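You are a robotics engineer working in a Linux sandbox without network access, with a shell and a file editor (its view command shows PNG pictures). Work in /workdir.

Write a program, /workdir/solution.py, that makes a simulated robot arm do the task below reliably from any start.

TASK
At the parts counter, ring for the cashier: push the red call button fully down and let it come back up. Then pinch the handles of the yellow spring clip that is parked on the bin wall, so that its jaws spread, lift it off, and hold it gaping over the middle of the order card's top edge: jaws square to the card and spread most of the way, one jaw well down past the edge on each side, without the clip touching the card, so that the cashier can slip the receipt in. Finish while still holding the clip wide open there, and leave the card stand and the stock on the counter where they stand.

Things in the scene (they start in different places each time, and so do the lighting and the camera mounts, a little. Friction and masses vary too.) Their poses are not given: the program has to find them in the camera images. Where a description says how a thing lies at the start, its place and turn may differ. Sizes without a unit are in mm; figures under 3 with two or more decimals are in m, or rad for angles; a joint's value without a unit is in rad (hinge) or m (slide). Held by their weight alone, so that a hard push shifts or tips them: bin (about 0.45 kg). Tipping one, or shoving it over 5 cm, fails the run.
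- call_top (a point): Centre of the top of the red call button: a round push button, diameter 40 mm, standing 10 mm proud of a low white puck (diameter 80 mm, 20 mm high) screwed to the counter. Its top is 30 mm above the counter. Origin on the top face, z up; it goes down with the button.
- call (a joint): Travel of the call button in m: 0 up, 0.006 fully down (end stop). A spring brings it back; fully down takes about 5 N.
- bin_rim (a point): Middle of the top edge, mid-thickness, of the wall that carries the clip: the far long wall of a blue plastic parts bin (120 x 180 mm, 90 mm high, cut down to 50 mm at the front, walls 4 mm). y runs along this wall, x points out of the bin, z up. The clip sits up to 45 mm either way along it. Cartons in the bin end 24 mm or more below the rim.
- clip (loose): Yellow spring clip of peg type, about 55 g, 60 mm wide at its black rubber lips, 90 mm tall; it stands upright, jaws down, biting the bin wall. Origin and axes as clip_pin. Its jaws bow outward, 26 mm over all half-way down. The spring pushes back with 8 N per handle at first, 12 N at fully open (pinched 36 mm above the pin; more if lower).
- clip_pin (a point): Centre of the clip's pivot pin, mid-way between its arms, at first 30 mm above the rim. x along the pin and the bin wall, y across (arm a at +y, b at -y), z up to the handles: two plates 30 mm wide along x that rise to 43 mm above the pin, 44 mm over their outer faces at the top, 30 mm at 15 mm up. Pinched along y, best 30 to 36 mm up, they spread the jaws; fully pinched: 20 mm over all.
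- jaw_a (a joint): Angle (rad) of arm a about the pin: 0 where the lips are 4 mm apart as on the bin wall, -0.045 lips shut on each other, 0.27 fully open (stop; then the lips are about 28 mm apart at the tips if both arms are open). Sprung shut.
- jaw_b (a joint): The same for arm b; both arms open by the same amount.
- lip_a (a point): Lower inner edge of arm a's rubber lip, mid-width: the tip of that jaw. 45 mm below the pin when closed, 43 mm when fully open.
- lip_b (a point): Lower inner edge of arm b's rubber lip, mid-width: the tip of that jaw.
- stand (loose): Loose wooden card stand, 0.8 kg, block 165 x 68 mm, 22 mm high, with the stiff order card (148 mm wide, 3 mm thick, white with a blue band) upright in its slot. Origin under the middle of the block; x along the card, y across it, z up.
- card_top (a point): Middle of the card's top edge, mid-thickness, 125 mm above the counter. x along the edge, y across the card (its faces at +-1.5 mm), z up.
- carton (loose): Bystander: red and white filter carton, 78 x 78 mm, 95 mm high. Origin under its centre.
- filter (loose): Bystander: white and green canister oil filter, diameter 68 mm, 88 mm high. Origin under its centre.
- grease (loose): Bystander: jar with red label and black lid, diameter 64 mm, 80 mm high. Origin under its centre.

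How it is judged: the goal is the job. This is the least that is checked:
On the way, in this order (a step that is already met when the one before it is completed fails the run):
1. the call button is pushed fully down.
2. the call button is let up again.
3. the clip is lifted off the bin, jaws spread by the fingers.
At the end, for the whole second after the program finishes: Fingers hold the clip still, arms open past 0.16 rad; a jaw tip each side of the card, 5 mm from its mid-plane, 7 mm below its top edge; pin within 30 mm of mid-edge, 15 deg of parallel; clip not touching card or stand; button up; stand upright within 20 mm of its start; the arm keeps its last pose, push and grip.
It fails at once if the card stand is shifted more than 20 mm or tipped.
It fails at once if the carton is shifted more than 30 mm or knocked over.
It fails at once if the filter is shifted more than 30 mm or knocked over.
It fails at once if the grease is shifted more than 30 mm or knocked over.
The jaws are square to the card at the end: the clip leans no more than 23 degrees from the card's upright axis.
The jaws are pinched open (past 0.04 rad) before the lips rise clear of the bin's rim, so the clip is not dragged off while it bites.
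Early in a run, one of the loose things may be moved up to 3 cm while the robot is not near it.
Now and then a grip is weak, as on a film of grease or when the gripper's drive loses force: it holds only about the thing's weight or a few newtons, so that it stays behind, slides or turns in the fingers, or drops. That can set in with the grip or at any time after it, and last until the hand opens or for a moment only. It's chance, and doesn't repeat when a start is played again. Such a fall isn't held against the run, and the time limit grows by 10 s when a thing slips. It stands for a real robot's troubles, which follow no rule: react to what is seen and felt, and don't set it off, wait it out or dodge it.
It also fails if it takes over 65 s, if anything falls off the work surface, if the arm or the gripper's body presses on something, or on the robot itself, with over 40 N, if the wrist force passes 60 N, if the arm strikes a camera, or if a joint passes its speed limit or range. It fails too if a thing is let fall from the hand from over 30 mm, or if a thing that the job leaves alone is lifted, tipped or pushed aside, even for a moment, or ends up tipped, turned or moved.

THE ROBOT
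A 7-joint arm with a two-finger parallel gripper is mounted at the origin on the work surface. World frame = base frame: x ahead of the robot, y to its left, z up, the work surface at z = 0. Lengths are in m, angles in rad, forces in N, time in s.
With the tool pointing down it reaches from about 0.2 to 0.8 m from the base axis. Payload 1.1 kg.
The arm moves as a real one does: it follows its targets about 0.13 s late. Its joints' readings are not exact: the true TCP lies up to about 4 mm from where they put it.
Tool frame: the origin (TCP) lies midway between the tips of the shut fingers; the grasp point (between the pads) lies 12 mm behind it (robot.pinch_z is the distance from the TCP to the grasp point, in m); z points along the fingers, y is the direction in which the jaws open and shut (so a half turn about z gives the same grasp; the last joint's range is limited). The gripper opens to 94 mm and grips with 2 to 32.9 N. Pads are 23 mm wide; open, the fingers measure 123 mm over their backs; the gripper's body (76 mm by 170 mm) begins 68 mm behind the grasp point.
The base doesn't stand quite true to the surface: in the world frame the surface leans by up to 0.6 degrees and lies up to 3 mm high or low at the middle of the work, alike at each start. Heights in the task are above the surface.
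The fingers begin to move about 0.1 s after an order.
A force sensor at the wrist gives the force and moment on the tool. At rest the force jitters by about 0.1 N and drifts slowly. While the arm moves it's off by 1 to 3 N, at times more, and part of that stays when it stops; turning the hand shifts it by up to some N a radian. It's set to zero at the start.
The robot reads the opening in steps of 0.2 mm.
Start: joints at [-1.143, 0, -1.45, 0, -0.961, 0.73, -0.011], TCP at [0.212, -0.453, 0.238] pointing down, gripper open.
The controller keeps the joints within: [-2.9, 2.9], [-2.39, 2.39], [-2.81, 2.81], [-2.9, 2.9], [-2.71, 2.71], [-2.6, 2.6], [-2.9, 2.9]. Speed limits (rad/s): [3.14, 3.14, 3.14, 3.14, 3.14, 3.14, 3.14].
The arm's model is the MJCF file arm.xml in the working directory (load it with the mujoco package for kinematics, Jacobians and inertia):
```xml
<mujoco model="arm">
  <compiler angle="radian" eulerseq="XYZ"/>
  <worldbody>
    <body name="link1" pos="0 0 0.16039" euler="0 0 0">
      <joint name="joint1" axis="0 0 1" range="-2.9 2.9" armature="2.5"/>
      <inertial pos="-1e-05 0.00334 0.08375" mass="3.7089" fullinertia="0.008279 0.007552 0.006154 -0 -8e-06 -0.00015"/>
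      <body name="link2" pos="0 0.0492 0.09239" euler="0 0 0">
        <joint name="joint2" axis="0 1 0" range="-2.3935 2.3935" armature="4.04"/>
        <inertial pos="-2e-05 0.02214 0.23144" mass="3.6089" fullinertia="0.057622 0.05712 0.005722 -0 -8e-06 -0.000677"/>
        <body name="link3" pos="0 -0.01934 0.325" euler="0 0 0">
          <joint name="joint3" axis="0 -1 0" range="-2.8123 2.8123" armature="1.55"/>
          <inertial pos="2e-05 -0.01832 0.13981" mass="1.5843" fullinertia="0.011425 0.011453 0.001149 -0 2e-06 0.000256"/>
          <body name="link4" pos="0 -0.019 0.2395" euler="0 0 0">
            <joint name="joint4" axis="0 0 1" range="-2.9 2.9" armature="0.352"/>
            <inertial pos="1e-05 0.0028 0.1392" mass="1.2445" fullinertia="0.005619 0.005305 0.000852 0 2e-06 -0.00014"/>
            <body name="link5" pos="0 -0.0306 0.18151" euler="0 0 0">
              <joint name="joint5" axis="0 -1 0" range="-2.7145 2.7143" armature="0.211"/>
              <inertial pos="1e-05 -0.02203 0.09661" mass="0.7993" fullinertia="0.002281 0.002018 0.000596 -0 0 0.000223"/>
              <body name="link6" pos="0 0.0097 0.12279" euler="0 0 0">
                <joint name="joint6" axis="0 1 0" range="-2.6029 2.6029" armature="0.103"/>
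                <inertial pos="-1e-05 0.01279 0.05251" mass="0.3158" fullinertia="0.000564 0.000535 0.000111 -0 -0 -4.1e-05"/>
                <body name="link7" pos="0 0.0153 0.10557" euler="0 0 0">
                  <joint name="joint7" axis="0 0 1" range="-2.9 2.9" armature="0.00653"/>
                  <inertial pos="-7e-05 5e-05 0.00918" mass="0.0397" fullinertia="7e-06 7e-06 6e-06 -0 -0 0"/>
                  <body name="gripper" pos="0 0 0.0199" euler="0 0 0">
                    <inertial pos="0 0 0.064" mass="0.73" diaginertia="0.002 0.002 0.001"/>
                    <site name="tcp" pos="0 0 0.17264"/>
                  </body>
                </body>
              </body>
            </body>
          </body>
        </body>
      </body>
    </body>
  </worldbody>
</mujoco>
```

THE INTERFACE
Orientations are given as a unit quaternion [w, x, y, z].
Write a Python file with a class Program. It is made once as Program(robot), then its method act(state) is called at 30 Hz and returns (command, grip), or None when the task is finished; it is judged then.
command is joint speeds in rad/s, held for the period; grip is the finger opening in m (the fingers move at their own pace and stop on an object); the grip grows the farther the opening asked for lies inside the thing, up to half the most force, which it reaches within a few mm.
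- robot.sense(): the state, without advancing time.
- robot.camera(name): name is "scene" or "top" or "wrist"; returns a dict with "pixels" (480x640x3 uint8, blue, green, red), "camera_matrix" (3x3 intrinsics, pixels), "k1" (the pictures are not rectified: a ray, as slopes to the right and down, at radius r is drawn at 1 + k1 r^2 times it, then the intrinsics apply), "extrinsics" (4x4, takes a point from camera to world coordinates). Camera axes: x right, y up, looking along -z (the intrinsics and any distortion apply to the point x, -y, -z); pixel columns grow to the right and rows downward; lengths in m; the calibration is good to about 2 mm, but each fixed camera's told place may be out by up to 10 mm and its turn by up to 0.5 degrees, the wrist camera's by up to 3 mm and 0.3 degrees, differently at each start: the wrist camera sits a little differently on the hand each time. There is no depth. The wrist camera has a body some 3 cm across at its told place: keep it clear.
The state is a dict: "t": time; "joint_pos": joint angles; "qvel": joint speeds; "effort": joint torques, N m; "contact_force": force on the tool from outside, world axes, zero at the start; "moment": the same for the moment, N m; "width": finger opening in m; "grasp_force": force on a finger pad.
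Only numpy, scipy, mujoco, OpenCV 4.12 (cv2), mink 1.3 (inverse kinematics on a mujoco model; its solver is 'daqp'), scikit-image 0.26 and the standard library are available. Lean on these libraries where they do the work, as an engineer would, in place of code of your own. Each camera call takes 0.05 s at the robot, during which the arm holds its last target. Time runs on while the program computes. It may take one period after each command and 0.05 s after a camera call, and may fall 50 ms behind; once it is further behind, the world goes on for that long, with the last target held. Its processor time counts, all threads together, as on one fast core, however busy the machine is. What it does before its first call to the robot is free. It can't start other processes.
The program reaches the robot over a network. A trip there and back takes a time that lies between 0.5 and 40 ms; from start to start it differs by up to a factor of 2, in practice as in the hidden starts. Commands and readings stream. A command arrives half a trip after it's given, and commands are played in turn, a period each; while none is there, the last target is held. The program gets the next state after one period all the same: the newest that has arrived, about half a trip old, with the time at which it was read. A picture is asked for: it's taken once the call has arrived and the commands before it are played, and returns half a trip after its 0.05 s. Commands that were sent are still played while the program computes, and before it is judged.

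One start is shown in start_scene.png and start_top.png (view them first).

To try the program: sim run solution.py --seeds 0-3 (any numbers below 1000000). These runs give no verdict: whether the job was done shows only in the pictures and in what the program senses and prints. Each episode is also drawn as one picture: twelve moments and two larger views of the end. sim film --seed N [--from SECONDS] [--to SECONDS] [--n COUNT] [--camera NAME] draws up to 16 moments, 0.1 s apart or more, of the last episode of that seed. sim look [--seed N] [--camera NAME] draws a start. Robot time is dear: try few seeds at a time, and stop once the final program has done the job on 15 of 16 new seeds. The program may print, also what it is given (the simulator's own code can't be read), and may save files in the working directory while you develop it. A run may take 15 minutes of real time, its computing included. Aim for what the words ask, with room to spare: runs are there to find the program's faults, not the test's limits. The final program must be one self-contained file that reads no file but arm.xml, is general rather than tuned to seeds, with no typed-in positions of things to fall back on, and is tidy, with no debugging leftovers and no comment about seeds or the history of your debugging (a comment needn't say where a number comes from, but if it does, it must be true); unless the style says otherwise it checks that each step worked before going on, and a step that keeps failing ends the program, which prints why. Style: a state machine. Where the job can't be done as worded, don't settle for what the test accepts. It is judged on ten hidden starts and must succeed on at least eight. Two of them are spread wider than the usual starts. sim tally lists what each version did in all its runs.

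View /workdir/start_scene.png

View /workdir/start_top.png

```bash
cd /workdir; ls -la; cat arm.xml | head -5; sim --help; sim run --help; sim look --help; sim film --help; nproc; python -V
```

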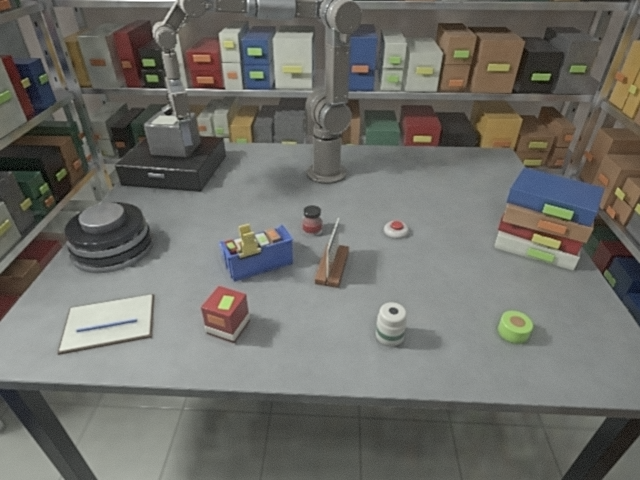

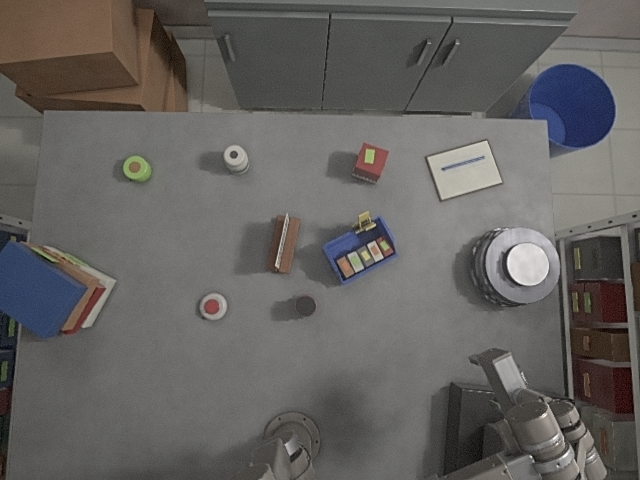

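```text
total 864
drwxr-xr-x  3 agent agent   4096 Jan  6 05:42 .
drwxr-xr-x 23 root  root    4096 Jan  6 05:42 ..
-rw-r--r--  1 agent agent   2389 Jan  1  1970 arm.xml
drwxr-xr-x  2 agent agent   4096 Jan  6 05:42 pics
-rw-r--r--  1 agent agent 437631 Jan  1  1970 start_scene.png
-rw-r--r--  1 agent agent 429814 Jan  1  1970 start_top.png
<mujoco model="arm">
  <compiler angle="radian" eulerseq="XYZ"/>
  <worldbody>
    <body name="link1" pos="0 0 0.16039" euler="0 0 0">
      <joint name="joint1" axis="0 0 1" range="-2.9 2.9" armature="2.5"/>
usage: sim [-h] {run,look,film,tally} ...

positional arguments:
  {run,look,film,tally}

options:
  -h, --help            show this help message and exit
usage: sim run [-h] [--seeds SEEDS] [--film] program

positional arguments:
  program

options:
  -h, --help     show this help message and exit
  --seeds SEEDS
  --film
usage: sim look [-h] [--seed SEED] [--camera CAMERA]

options:
  -h, --help       show this help message and exit
  --seed SEED
  --camera CAMERA
usage: sim film [-h] [--seed SEED] [--from START] [--to STOP] [--n N]
                [--camera CAMERA]

options:
  -h, --help       show this help message and exit
  --seed SEED
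  --from START
  --to STOP
  --n N
  --camera CAMERA
4
Python 3.13.15
```

```bash
cd /workdir; for s in 1 2 3 4 5 6; do sim look --seed $s --camera top; sim look --seed $s --camera scene; done; sim look --seed 1 --camera wrist; ls pics; sim tally
```

```text
picture: /workdir/pics/look_1.png
picture: /workdir/pics/look_2.png
picture: /workdir/pics/look_3.png
picture: /workdir/pics/look_4.png
picture: /workdir/pics/look_5.png
picture: /workdir/pics/look_6.png
picture: /workdir/pics/look_7.png
picture: /workdir/pics/look_8.png
picture: /workdir/pics/look_9.png
picture: /workdir/pics/look_10.png
picture: /workdir/pics/look_11.png
picture: /workdir/pics/look_12.png
picture: /workdir/pics/look_13.png
look_1.png
look_10.png
look_11.png
look_12.png
look_13.png
look_2.png
look_3.png
look_4.png
look_5.png
look_6.png
look_7.png
look_8.png
look_9.png
no runs yet
```

```bash
cd /workdir; python -c "
import cv2,numpy as np
im=[cv2.imread(f'pics/look_{i}.png') for i in range(1,14)]
print([i.shape for i in im])
cv2.imwrite('m1.png',np.vstack([np.hstack(im[0:12:2][:3]),np.hstack(im[0:12:2][3:])]))
cv2.imwrite('m2.png',np.vstack([np.hstack(im[1:12:2][:3]),np.hstack(im[1:12:2][3:])]))
"
```

View /workdir/m1.png

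View /workdir/m2.png

View /workdir/pics/look_13.png

```text
[(480, 640, 3), (480, 640, 3), (480, 640, 3), (480, 640, 3), (480, 640, 3), (480, 640, 3), (480, 640, 3), (480, 640, 3), (480, 640, 3), (480, 640, 3), (480, 640, 3), (480, 640, 3), (480, 640, 3)]
```

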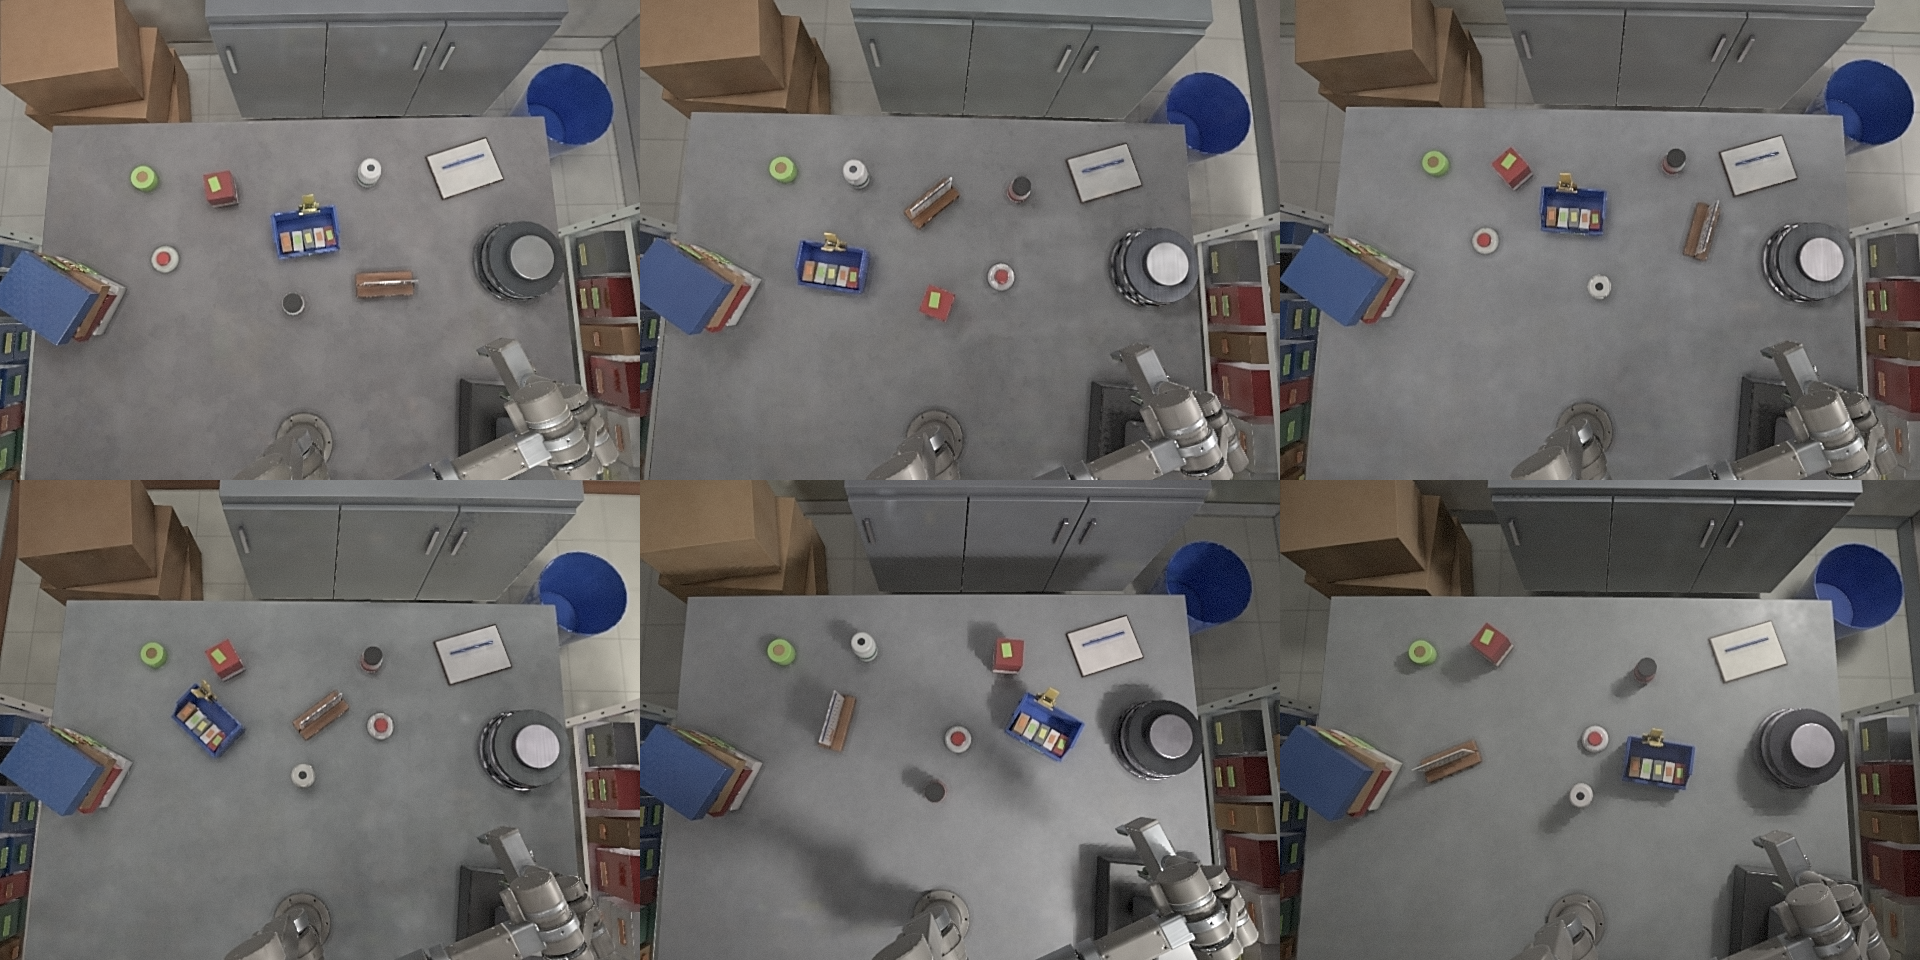

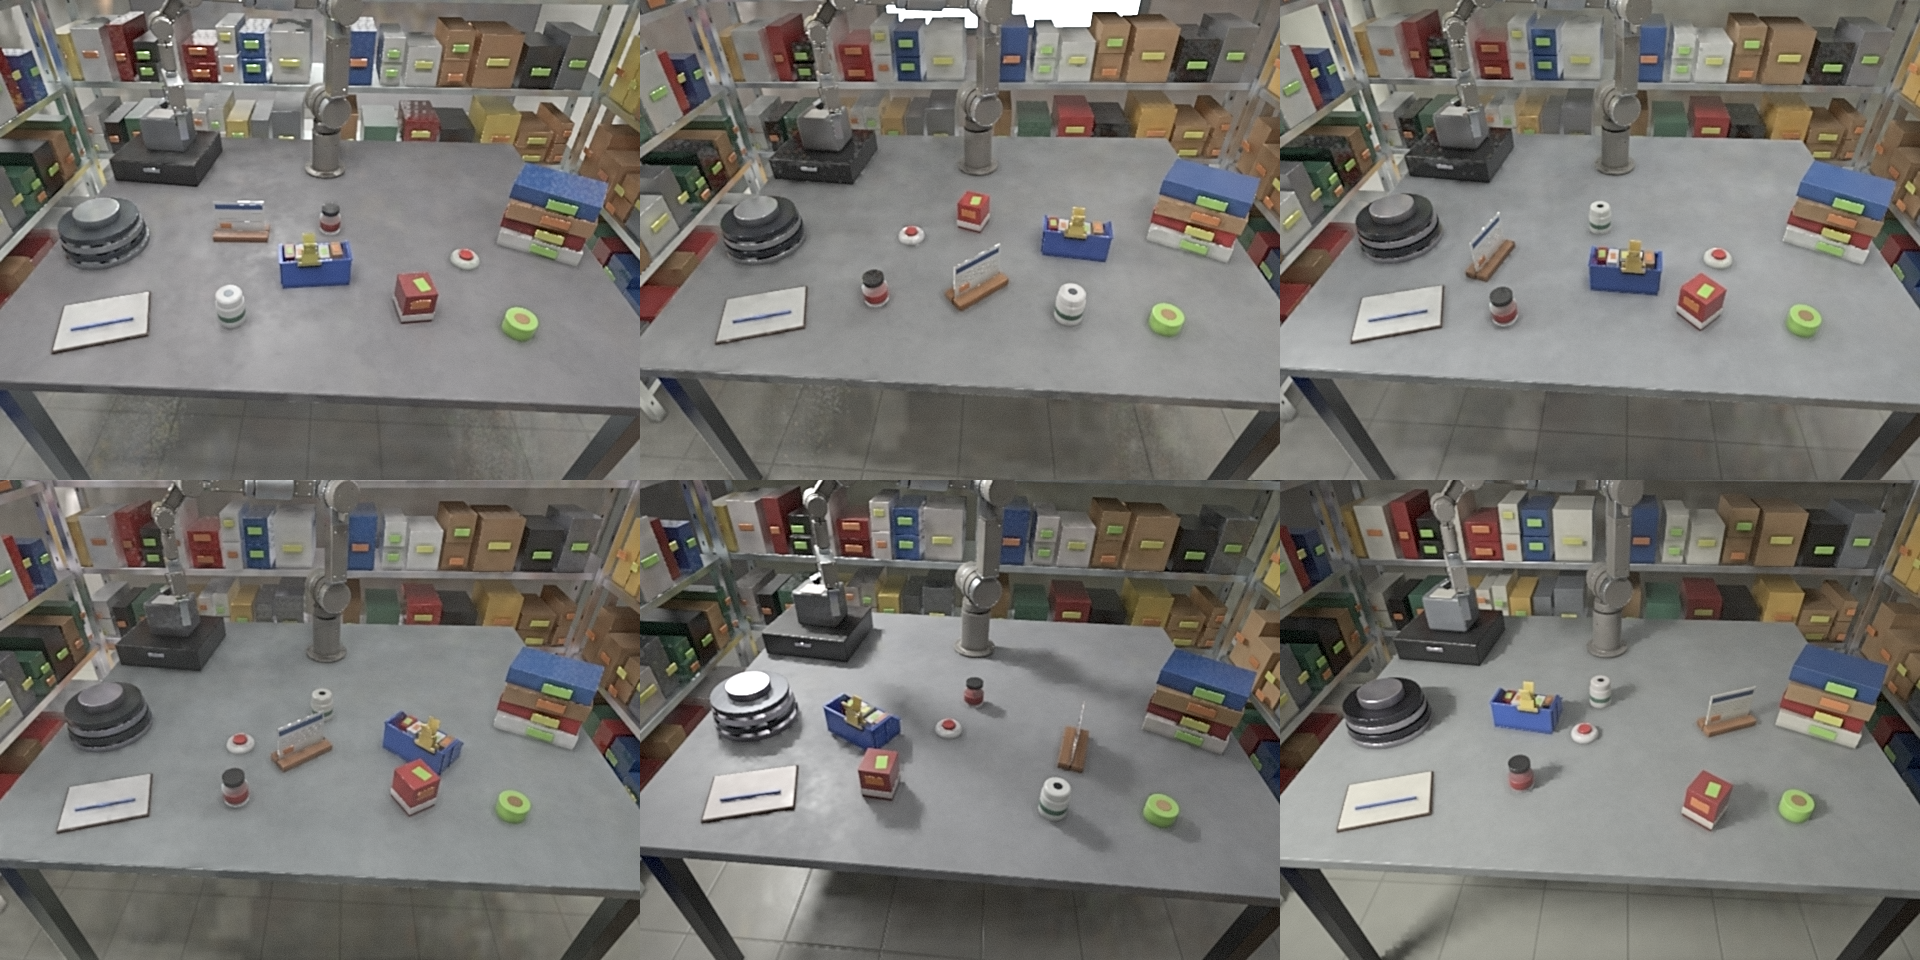

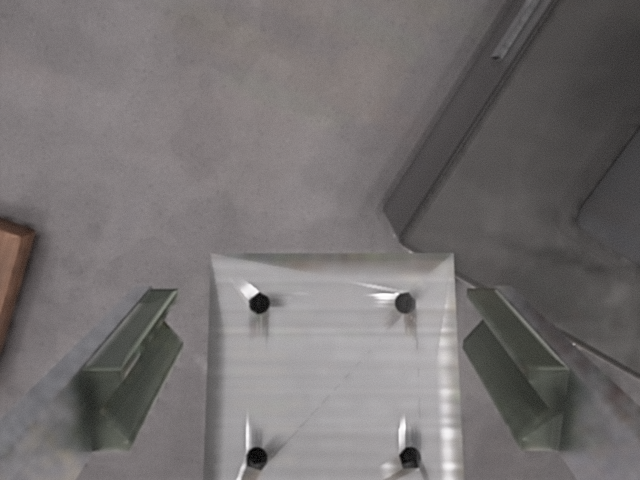

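```bash
cd /workdir; mkdir -p dev; cat > dev/probe0.py <<'E'
import numpy as np, pickle, mujoco, time
np.set_printoptions(precision=4,suppress=True)
class Program:
    def __init__(s,robot):
        s.r=robot
        print([a for a in dir(robot) if not a.startswith('_')], robot.pinch_z)
    def act(s,st):
        print(st)
        d={n:s.r.camera(n) for n in('scene','top','wrist')}
        m=mujoco.MjModel.from_xml_path('arm.xml');dd=mujoco.MjData(m);dd.qpos[:]=st['joint_pos'];mujoco.mj_kinematics(m,dd)
        T=np.eye(4);T[:3,:3]=dd.site_xmat[0].reshape(3,3);T[:3,3]=dd.site_xpos[0]
        print(T)
        for n,c in d.items(): print(n,{k:v for k,v in c.items() if k!='pixels'})
        print(np.linalg.inv(T)@d['wrist']['extrinsics'])
        pickle.dump((st,d),open('/workdir/dev/p0.pkl','wb'))
        return None
E
sim run dev/probe0.py --seeds 1
```

```text
seed 1: ran (1.47 s)
  peaks (forces smoothed over 0.04 s; joint_speed as a share of its limit): {'wrist_N': 0.02, 'joint_speed': 0.0}
  printed:
    ['MotionError', 'camera', 'pinch_z', 'sense'] 0.0115
    {'t': 0.0, 'joint_pos': array([-1.1425,  0.001 , -1.4515,  0.0001, -0.9613,  0.7296, -0.0105]), 'qvel': array([-0.003 , -0.0002,  0.0036,  0.0033,  0.0024,  0.0017,  0.0016]), 'effort': array([ -0.1114, -15.854 ,  20.5939,  -0.4537,   1.3627,  -0.0105,
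             0.0049]), 'contact_force': array([0., 0., 0.]), 'moment': array([ 0.0032, -0.0074,  0.0022]), 'grasp_force': 0.0, 'width': 0.09393}
    [[-0.4249  0.9053 -0.0007  0.2123]
     [ 0.9053  0.4249  0.0017 -0.4522]
     [ 0.0018  0.0001 -1.      0.2377]
     [ 0.      0.      0.      1.    ]]
    scene {'camera_matrix': array([[432.8419,   0.    , 314.2038],
           [  0.    , 432.8419, 236.6964],
           [  0.    ,   0.    ,   1.    ]]), 'k1': 0.002310019699631777, 'extrinsics': array([[-0.0434, -0.6137,  0.7883,  1.4894],
           [ 0.999 , -0.0331,  0.0292,  0.016 ],
           [ 0.0082,  0.7888,  0.6146,  0.812 ],
           [ 0.    ,  0.    ,  0.    ,  1.    ]])}
    top {'camera_matrix': array([[414.093 ,   0.    , 312.5371],
           [  0.    , 414.093 , 238.9129],
           [  0.    ,   0.    ,   1.    ]]), 'k1': -0.0256895642629521, 'extrinsics': array([[-0.0197,  0.985 , -0.1714,  0.3587],
           [-0.9998, -0.0204, -0.0023, -0.0259],
           [-0.0057,  0.1713,  0.9852,  1.2448],
           [ 0.    ,  0.    ,  0.    ,  1.    ]])}
    wrist {'camera_matrix': array([[497.8731,   0.    , 318.204 ],
           [  0.    , 497.8731, 227.5479],
           [  0.    ,   0.    ,   1.    ]]), 'k1': 0.020151623818270275, 'extrinsics': array([[-0.905 ,  0.4105,  0.1117,  0.2443],
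           [-0.4254, -0.8727, -0.2397, -0.5146],
           [-0.0009, -0.2644,  0.9644,  0.3894],
           [ 0.    ,  0.    ,  0.    ,  1.    ]])}
    [[-0.0006 -0.9649 -0.2626 -0.0699]
     [-1.      0.0008 -0.0006  0.0025]
     [ 0.0008  0.2626 -0.9649 -0.1519]
     [ 0.      0.      0.      1.    ]]
1 run
```

```bash
cd /workdir; cat > dev/cv0.py <<'E'
import cv2,numpy as np
ims=[cv2.imread(f'pics/look_{i}.png') for i in range(1,13,2)]+[cv2.imread('start_top.png')]
pts={0:[(308,205),(385,285),(164,259)],1:[(190,243),(292,202),(360,276)],2:[(287,183),(422,232),(205,240)],3:[(205,212),(321,235),(380,246)],4:[(408,220),(197,242),(318,260)],5:[(374,258),(168,282),(314,259)]}
rows=[]
for k in range(3):
    rows.append(np.hstack([cv2.resize(ims[i][p[k][1]-40:p[k][1]+40,p[k][0]-40:p[k][0]+40],None,fx=4,fy=4,interpolation=cv2.INTER_CUBIC) for i,p in pts.items()]))
cv2.imwrite('m1.png',np.vstack(rows))
E
python dev/cv0.py
```

View /workdir/m1.png

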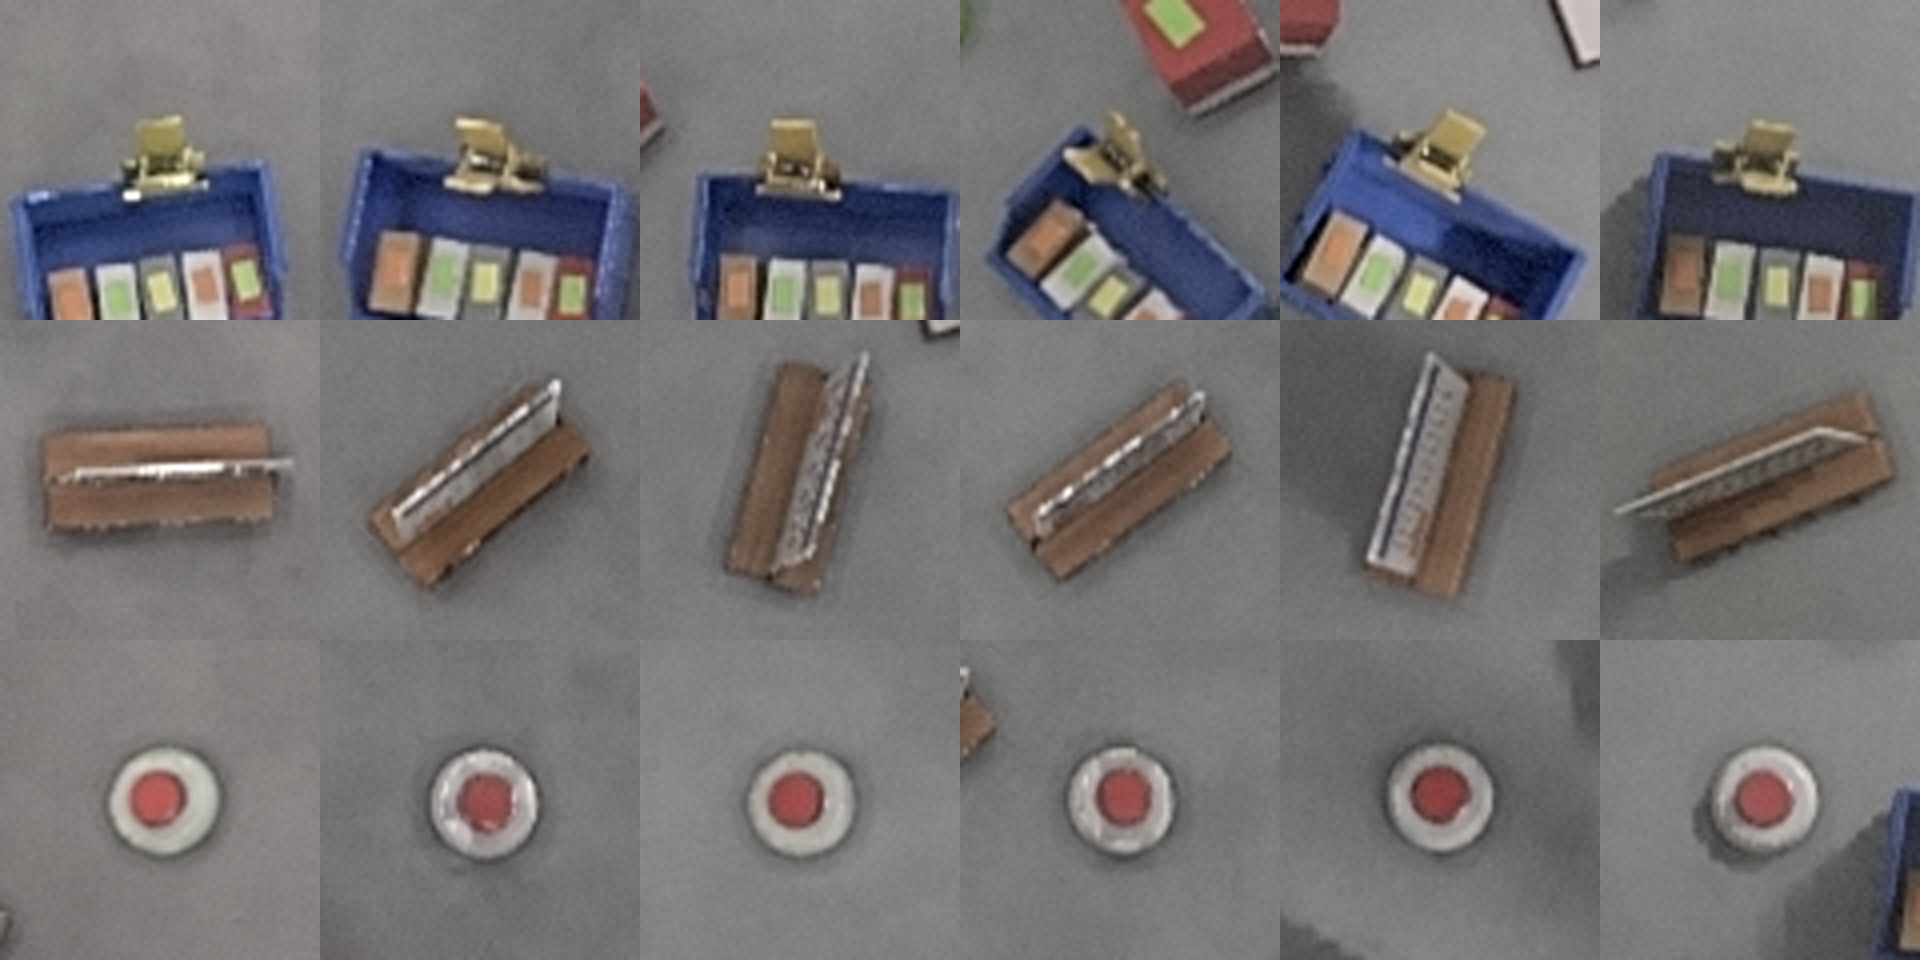

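```bash
cd /workdir; cat > dev/base.py <<'E'
import cv2
import mink
import mujoco
import numpy as np
from scipy.spatial.transform import Rotation, Slerp
cv2.setNumThreads(1)
DT = 1 / 30
UP = np.array([0.0, 0.0, 1.0])

def heading(yaw):
    return np.array([np.cos(yaw), np.sin(yaw), 0.0])
def wrap(a, period=2*np.pi):
    return (a + period / 2) % period - period / 2
def pose(rot, pos):
    T = np.eye(4); T[:3, :3] = rot; T[:3, 3] = pos
    return T
def hand_down(pos, yaw):
    x = heading(yaw)
    return pose(np.column_stack([x, np.cross(-UP, x), -UP]), pos)

class View:
    def __init__(self, shot):
        self.pixels = shot["pixels"]
        self.K = np.asarray(shot["camera_matrix"], float)
        self.k1 = shot["k1"]
        self.T = np.asarray(shot["extrinsics"], float) @ np.diag([1.0, -1, -1, 1])
        self.hsv = cv2.cvtColor(cv2.GaussianBlur(self.pixels,(3,3),0), cv2.COLOR_BGR2HSV)
    def project(self, pts):
        p = (np.asarray(pts) - self.T[:3, 3]) @ self.T[:3, :3]
        s = p[..., :2] / p[..., 2:]
        s = s * (1 + self.k1 * (s**2).sum(-1, keepdims=True))
        return s * self.K[[0, 1], [0, 1]] + self.K[:2, 2]
    def rays(self, px):
        s = cv2.undistortPoints(np.asarray(px, float).reshape(-1, 1, 2), self.K, np.array([self.k1, 0, 0, 0]))[:, 0]
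        return np.column_stack([s, np.ones(len(s))]) @ self.T[:3, :3].T
    def on_level(self, px, z):
        r = self.rays(px)
        return self.T[:3, 3] + r * ((z - self.T[2, 3]) / r[:, 2:])
    def mask(self, colour):
        m = np.zeros(self.hsv.shape[:2], np.uint8)
        for lo, hi in COLOURS[colour]:
            m |= cv2.inRange(self.hsv, lo, hi)
        return m
COLOURS = {
    "red": [((0, 100, 50), (5, 255, 255)), ((170, 100, 50), (180, 255, 255))],
    "wood": [((6, 75, 35), (17, 255, 255))],
    "yellow": [((18, 70, 60), (33, 255, 255))],
    "blue": [((103, 100, 30), (125, 255, 255))],
}
def blobs(mask, join=1, least=12):
    joined = cv2.dilate(mask, np.ones((join, join), np.uint8))
    n, labels, stats, _ = cv2.connectedComponentsWithStats(joined)
    out = []
    for i in range(1, n):
        x, y, w, h, area = stats[i]
        if area < least: continue
        v, u = np.nonzero((labels[y:y+h, x:x+w] == i) & (mask[y:y+h, x:x+w] > 0))
        if len(u) >= least:
            out.append(np.column_stack([u + x, v + y]).astype(float))
    return out
def footprint(pts):
    (cx, cy), (a, b), ang = cv2.minAreaRect((pts[:, :2] * 1000).astype(np.float32))
    if a < b: a, b, ang = b, a, ang + 90
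    return np.array([cx, cy, 0]) / 1000, a / 1000, b / 1000, np.radians(ang)
def in_reach(p): return p[0] > 0 and 0.2 < np.hypot(p[0], p[1]) < 0.85

def find_button(view):
    best = None
    for px in blobs(view.mask("red")):
        c, a, b, _ = footprint(view.on_level(px, 0.028))
        if not in_reach(c) or not (0.025 < b and a < 0.055): continue
        ring = view.project([c + 0.032 * heading(t) + 0.02 * UP for t in np.linspace(0, 6, 20)]).round().astype(int).clip(0, [639, 479])
        h = view.hsv[ring[:, 1], ring[:, 0]]
        score = np.mean(h[:, 1] < 60) * np.median(h[:, 2])
        if best is None or score > best[0]: best = (score, c + 0.03 * UP)
    return best
def find_stand(view):
    best = None
    for px in blobs(cv2.morphologyEx(view.mask("wood"), cv2.MORPH_OPEN, np.ones((2,2),np.uint8)), join=11, least=100):
        c, a, b, yaw = footprint(view.on_level(px, 0.018))
        miss = abs(a - 0.165) + abs(b - 0.068)
        if in_reach(c) and miss < 0.06 and (best is None or miss < best[0]): best = (miss, c, yaw, a, b)
    return best
def find_clip(view):
    best=None
    yellow=blobs(view.mask("yellow"),join=3,least=30)
    for px in blobs(view.mask("blue"), join=3, least=300):
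        c, a, b, yaw = footprint(view.on_level(px, 0.07))
        miss = abs(a - 0.18) + abs(b - 0.12)
        if not in_reach(c) or miss > 0.07: continue
        for y in yellow:
            p=view.on_level(y,0.125).mean(0)
            d=p-c; across=abs(d@heading(yaw+np.pi/2))
            if abs(d@heading(yaw))<0.075 and 0.035<across<0.09 and (best is None or len(y)>best[0]): best=(len(y),p,yaw,a,b,c)
    return best

class Arm:
    def __init__(self, q):
        self.model = mujoco.MjModel.from_xml_path("arm.xml")
        self.conf = mink.Configuration(self.model)
        self.task = mink.FrameTask("tcp", "site", 1.0, 0.3)
        self.posture = mink.PostureTask(self.model, cost=[1e-4,1e-4,1e-4,3e-3,1e-4,2e-3,1e-4])
        self.posture.set_target(q)
        self.limits=[mink.ConfigurationLimit(self.model, min_distance_from_limits=0.05)]
    def fk(self, q):
        self.conf.update(q)
        return self.conf.get_transform_frame_to_world("tcp", "site").as_matrix()
    def ik(self, T, q, steps=3):
        self.conf.update(q)
        self.task.set_target(mink.SE3.from_matrix(T))
        for _ in range(steps):
            v = mink.solve_ik(self.conf, [self.task, self.posture], 1.0, "daqp", 1e-6 if steps<5 else 1e-3, limits=self.limits)
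            self.conf.integrate_inplace(v, 1.0)
        return self.conf.q.copy()
E
for s in $(seq 7 30); do sim look --seed $s --camera top >/dev/null; done; ls pics | wc -l
cat > dev/t1.py <<'E'
import sys,pickle;sys.path.insert(0,'dev')
from base import *
np.set_printoptions(precision=3,suppress=True)
st,d=pickle.load(open('dev/p0.pkl','rb'))
ids=list(range(1,13,2))+list(range(14,38))
tiles=[]
for i in ids:
    c=dict(d['top']);c['pixels']=cv2.imread(f'pics/look_{i}.png');v=View(c)
    b,s,k=find_button(v),find_stand(v),find_clip(v)
    print(i,b and (round(b[0]),b[1]),s and np.r_[s[1][:2],s[2:]],k and (k[0],k[1],np.r_[k[2:5]]))
    im=c['pixels'].copy()
    for p in (b,s,k):
        if p: cv2.circle(im,tuple(v.project(p[1]).astype(int).tolist()),5,(0,255,0),2)
    tiles.append(im[110:370,60:560])
cv2.imwrite('m1.png',np.vstack([np.hstack(tiles[6+i*4:10+i*4]) for i in range(6)]))
E
python dev/t1.py
```

View /workdir/m1.png

```text
37
1 (192, array([0.521, 0.424, 0.03 ])) [ 0.431 -0.233  1.605  0.155  0.058] (137, array([ 0.657, -0.013,  0.125]), array([1.735, 0.184, 0.122]))
3 (178, array([ 0.457, -0.164,  0.03 ])) [0.666 0.028 2.028 0.167 0.065] (128, array([0.556, 0.307, 0.125]), array([1.395, 0.192, 0.12 ]))
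5 (174, array([0.575, 0.302, 0.03 ])) [ 0.591 -0.341  3.007  0.157  0.05 ] (161, array([0.721, 0.05 , 0.125]), array([1.549, 0.181, 0.079]))
7 (166, array([ 0.549, -0.226,  0.03 ])) [ 0.579 -0.049  2.207  0.158  0.058] (106, array([0.64 , 0.28 , 0.125]), array([0.789, 0.188, 0.115]))
9 (155, array([ 0.511, -0.037,  0.03 ])) [0.565 0.307 2.878 0.159 0.033] (181, array([ 0.61 , -0.291,  0.125]), array([1.049, 0.19 , 0.125]))
11 (176, array([ 0.511, -0.028,  0.03 ])) [0.448 0.397 1.938 0.163 0.069] None
14 (170, array([0.601, 0.352, 0.03 ])) [0.518 0.113 2.116 0.154 0.029] (142, array([ 0.436, -0.257,  0.125]), array([0.965, 0.188, 0.124]))
15 (176, array([0.626, 0.072, 0.03 ])) [ 0.559 -0.351  0.575  0.151  0.045] (248, array([0.524, 0.479, 0.125]), array([2.211, 0.195, 0.135]))
16 (184, array([0.615, 0.357, 0.03 ])) [0.619 0.108 2.402 0.161 0.057] None
17 (170, array([0.601, 0.379, 0.03 ])) [ 0.575 -0.101  1.489  0.151  0.059] None
18 (172, array([ 0.46 , -0.031,  0.03 ])) [ 0.506 -0.193  2.533  0.162  0.066] None
19 (170, array([0.405, 0.423, 0.03 ])) [ 0.608 -0.03   3.12   0.163  0.064] (151, array([ 0.45 , -0.182,  0.125]), array([1.059, 0.186, 0.116]))
20 (158, array([0.522, 0.238, 0.03 ])) [0.605 0.027 2.439 0.152 0.027] (107, array([ 0.547, -0.334,  0.125]), array([1.478, 0.19 , 0.064]))
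21 (164, array([0.628, 0.348, 0.03 ])) [ 0.429 -0.33   2.624  0.15   0.035] (181, array([0.6  , 0.149, 0.125]), array([2.264, 0.189, 0.124]))
22 None [ 0.441 -0.255  0.717  0.155  0.03 ] None
23 (156, array([0.366, 0.387, 0.03 ])) [ 0.635 -0.024  2.958  0.163  0.069] (118, array([ 0.58 , -0.117,  0.125]), array([1.979, 0.189, 0.087]))
24 (166, array([ 0.625, -0.008,  0.03 ])) None None
25 (181, array([ 0.7  , -0.091,  0.03 ])) [ 0.428 -0.331  2.763  0.156  0.035] (111, array([0.666, 0.194, 0.125]), array([0.608, 0.203, 0.12 ]))
26 (172, array([0.472, 0.351, 0.03 ])) [ 0.477 -0.239  1.845  0.156  0.06 ] None
27 (180, array([ 0.679, -0.111,  0.03 ])) None (125, array([0.626, 0.202, 0.125]), array([1.651, 0.187, 0.123]))
28 None [0.353 0.661 2.882 0.161 0.048] None
29 (201, array([0.705, 0.098, 0.03 ])) [0.484 0.3   2.342 0.164 0.063] (154, array([ 0.495, -0.441,  0.125]), array([1.313, 0.21 , 0.131]))
30 None [0.682 0.105 0.586 0.16  0.061] (112, array([0.51 , 0.29 , 0.125]), array([1.378, 0.195, 0.121]))
31 None [ 0.534 -0.072  2.856  0.166  0.065] (124, array([0.471, 0.393, 0.125]), array([1.522, 0.194, 0.074]))
32 (171, array([0.588, 0.159, 0.03 ])) [0.632 0.005 1.201 0.151 0.027] None
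33 (182, array([0.457, 0.191, 0.03 ])) [ 0.557 -0.346  3.096  0.152  0.045] (139, array([0.615, 0.032, 0.125]), array([1.763, 0.181, 0.067]))
34 (187, array([ 0.497, -0.377,  0.03 ])) [0.62  0.057 0.082 0.161 0.061] (142, array([0.489, 0.242, 0.125]), array([1.252, 0.191, 0.118]))
35 (164, array([0.56 , 0.426, 0.03 ])) [ 0.385 -0.162  3.132  0.157  0.067] (107, array([0.639, 0.115, 0.125]), array([1.359, 0.18 , 0.063]))
36 (184, array([ 0.566, -0.235,  0.03 ])) [ 0.488 -0.021  2.997  0.164  0.065] (102, array([0.5  , 0.185, 0.125]), array([1.492, 0.185, 0.114]))
37 (176, array([0.644, 0.004, 0.03 ])) [0.519 0.391 2.282 0.171 0.066] (147, array([ 0.452, -0.166,  0.125]), array([1.544, 0.184, 0.067]))
```

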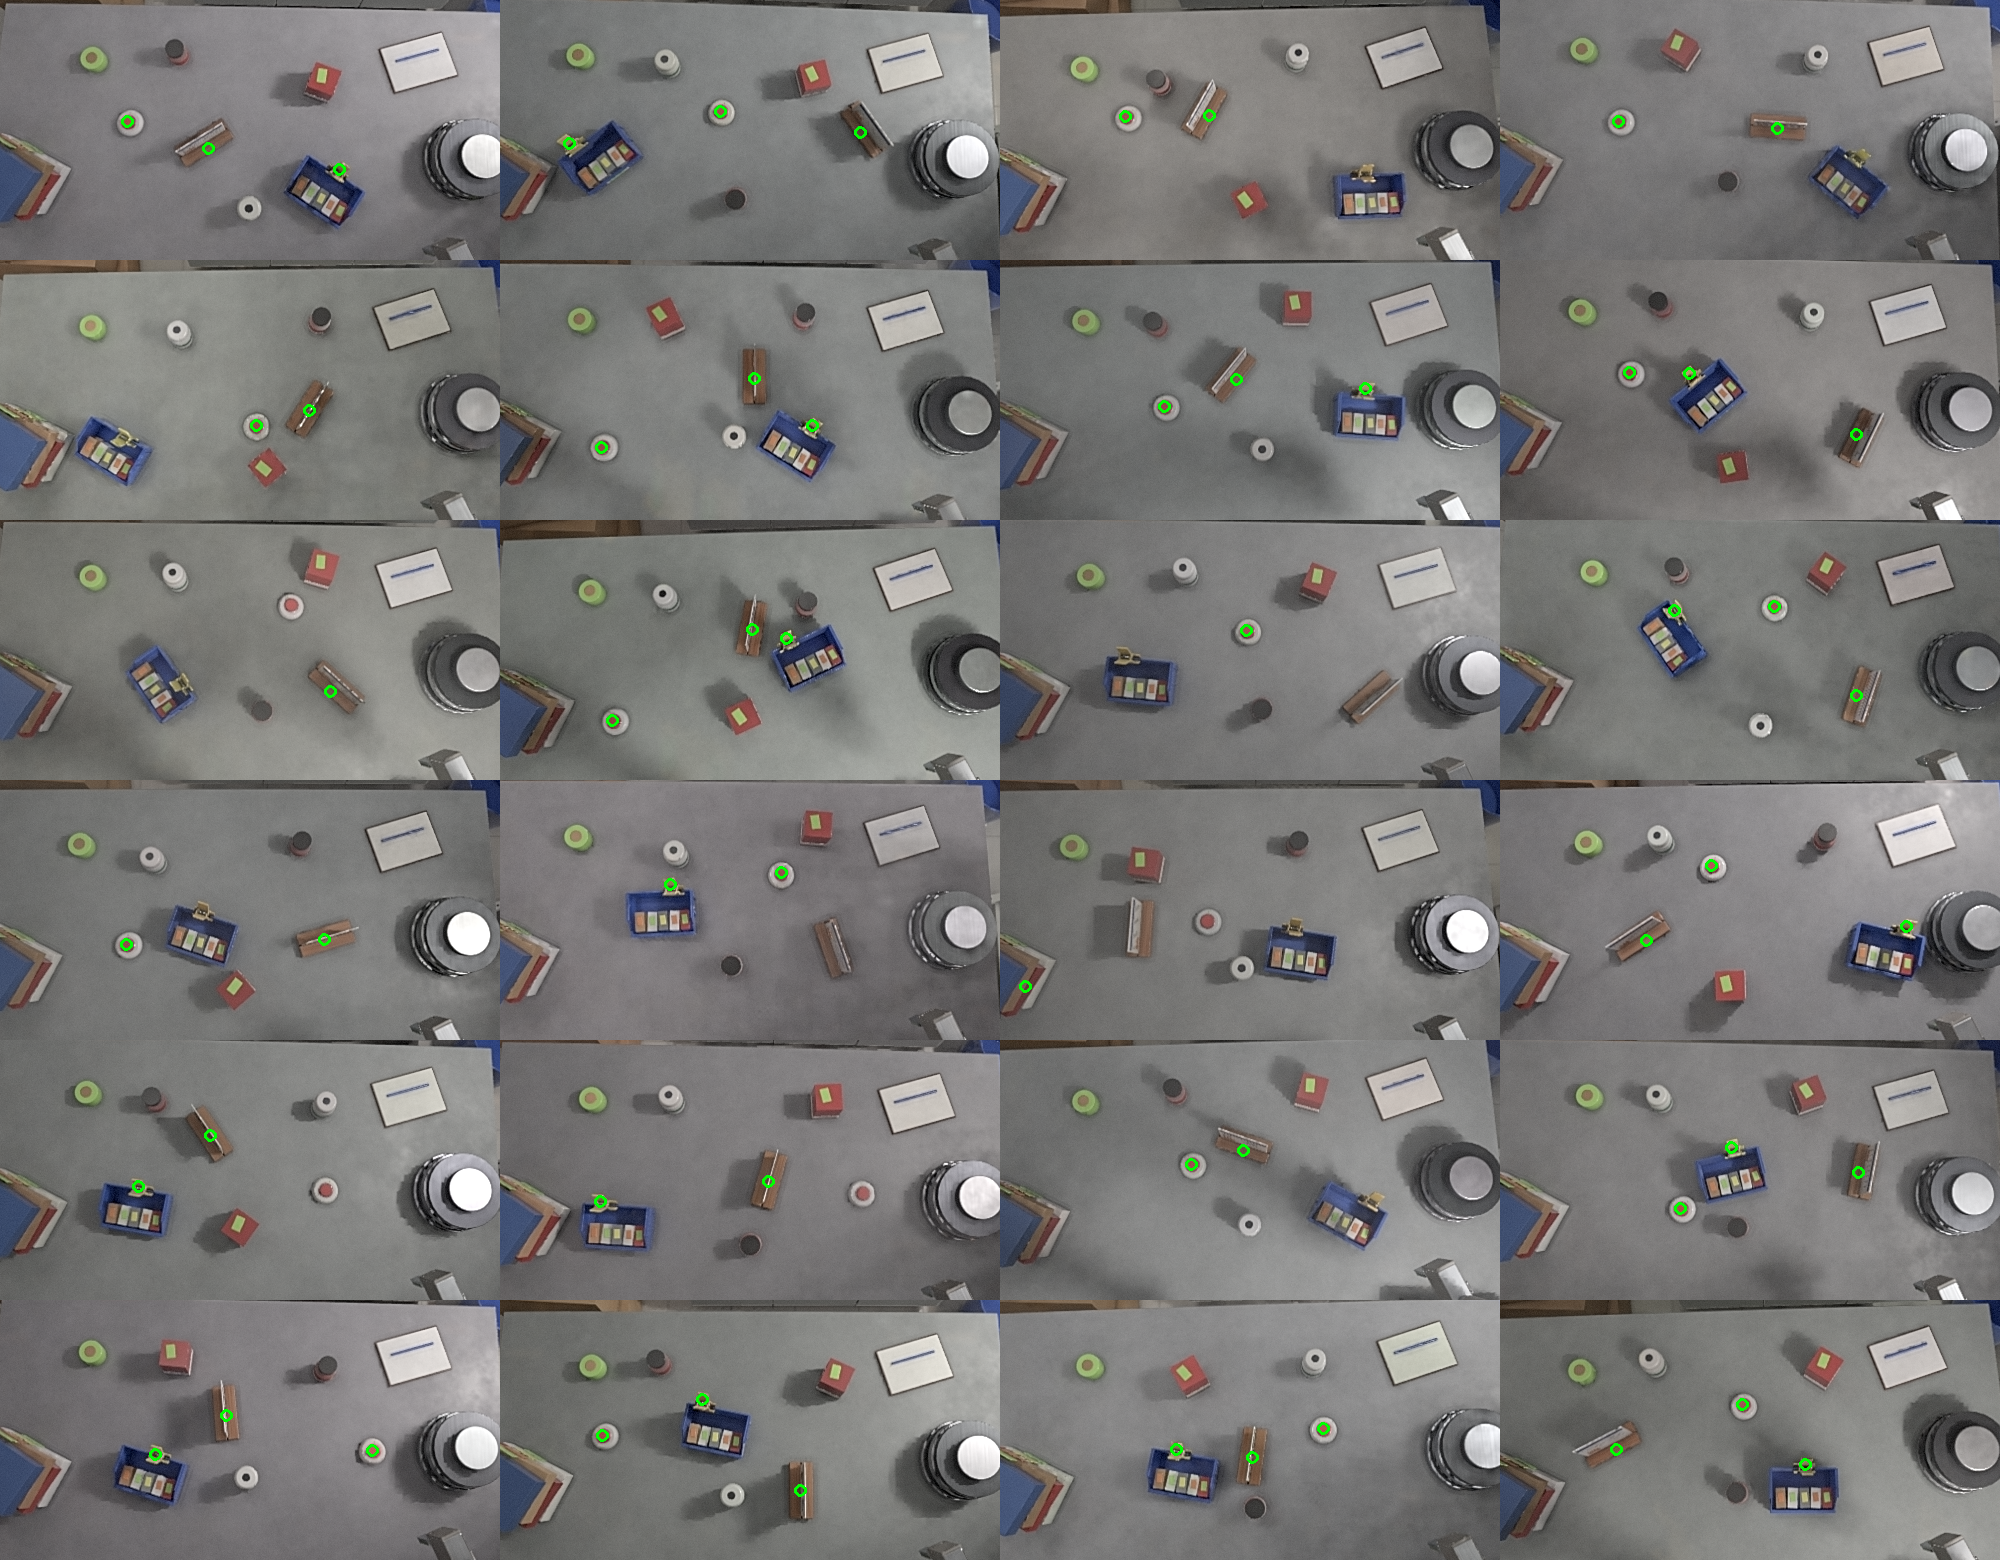

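```bash
cd /workdir; cat > dev/t2.py <<'E'
import cv2,numpy as np
ids=[16,17,18,22,24,26,27,28,30,31,32,11]
t=[];u=[]
for i in ids:
    im=cv2.imread(f'pics/look_{i}.png').astype(np.float32)
    med=np.median(im[150:400:4,120:460:4].reshape(-1,3),0); print(i,med)
    b=np.clip(im*(128/med),0,255).astype(np.uint8)
    h=cv2.cvtColor(cv2.GaussianBlur(b,(3,3),0),cv2.COLOR_BGR2HSV)
    H,S=h[...,0],h[...,1]
    o=np.zeros_like(b)
    o[((H<=4)|(H>=170))&(S>70)]=(0,0,255)
    o[(H>=5)&(H<=16)&(S>55)]=(0,100,180)
    o[(H>=17)&(H<=32)&(S>55)]=(0,255,255)
    o[(H>=103)&(H<=125)&(S>80)]=(255,0,0)
    t.append(np.vstack([b[150:360,60:560],o[150:360,60:560]]))
cv2.imwrite('m1.png',np.vstack([np.hstack(t[i*4:i*4+4]) for i in range(3)]))
E
python dev/t2.py
```

View /workdir/m1.png

```text
16 [124. 127. 130.]
17 [114. 114. 115.]
18 [124. 130. 129.]
22 [122. 127. 128.]
24 [117. 118. 119.]
26 [118. 119. 119.]
27 [117. 115. 119.]
28 [118. 120. 121.]
30 [118. 120. 120.]
31 [114. 114. 117.]
32 [128. 129. 130.]
11 [119. 121. 121.]
```

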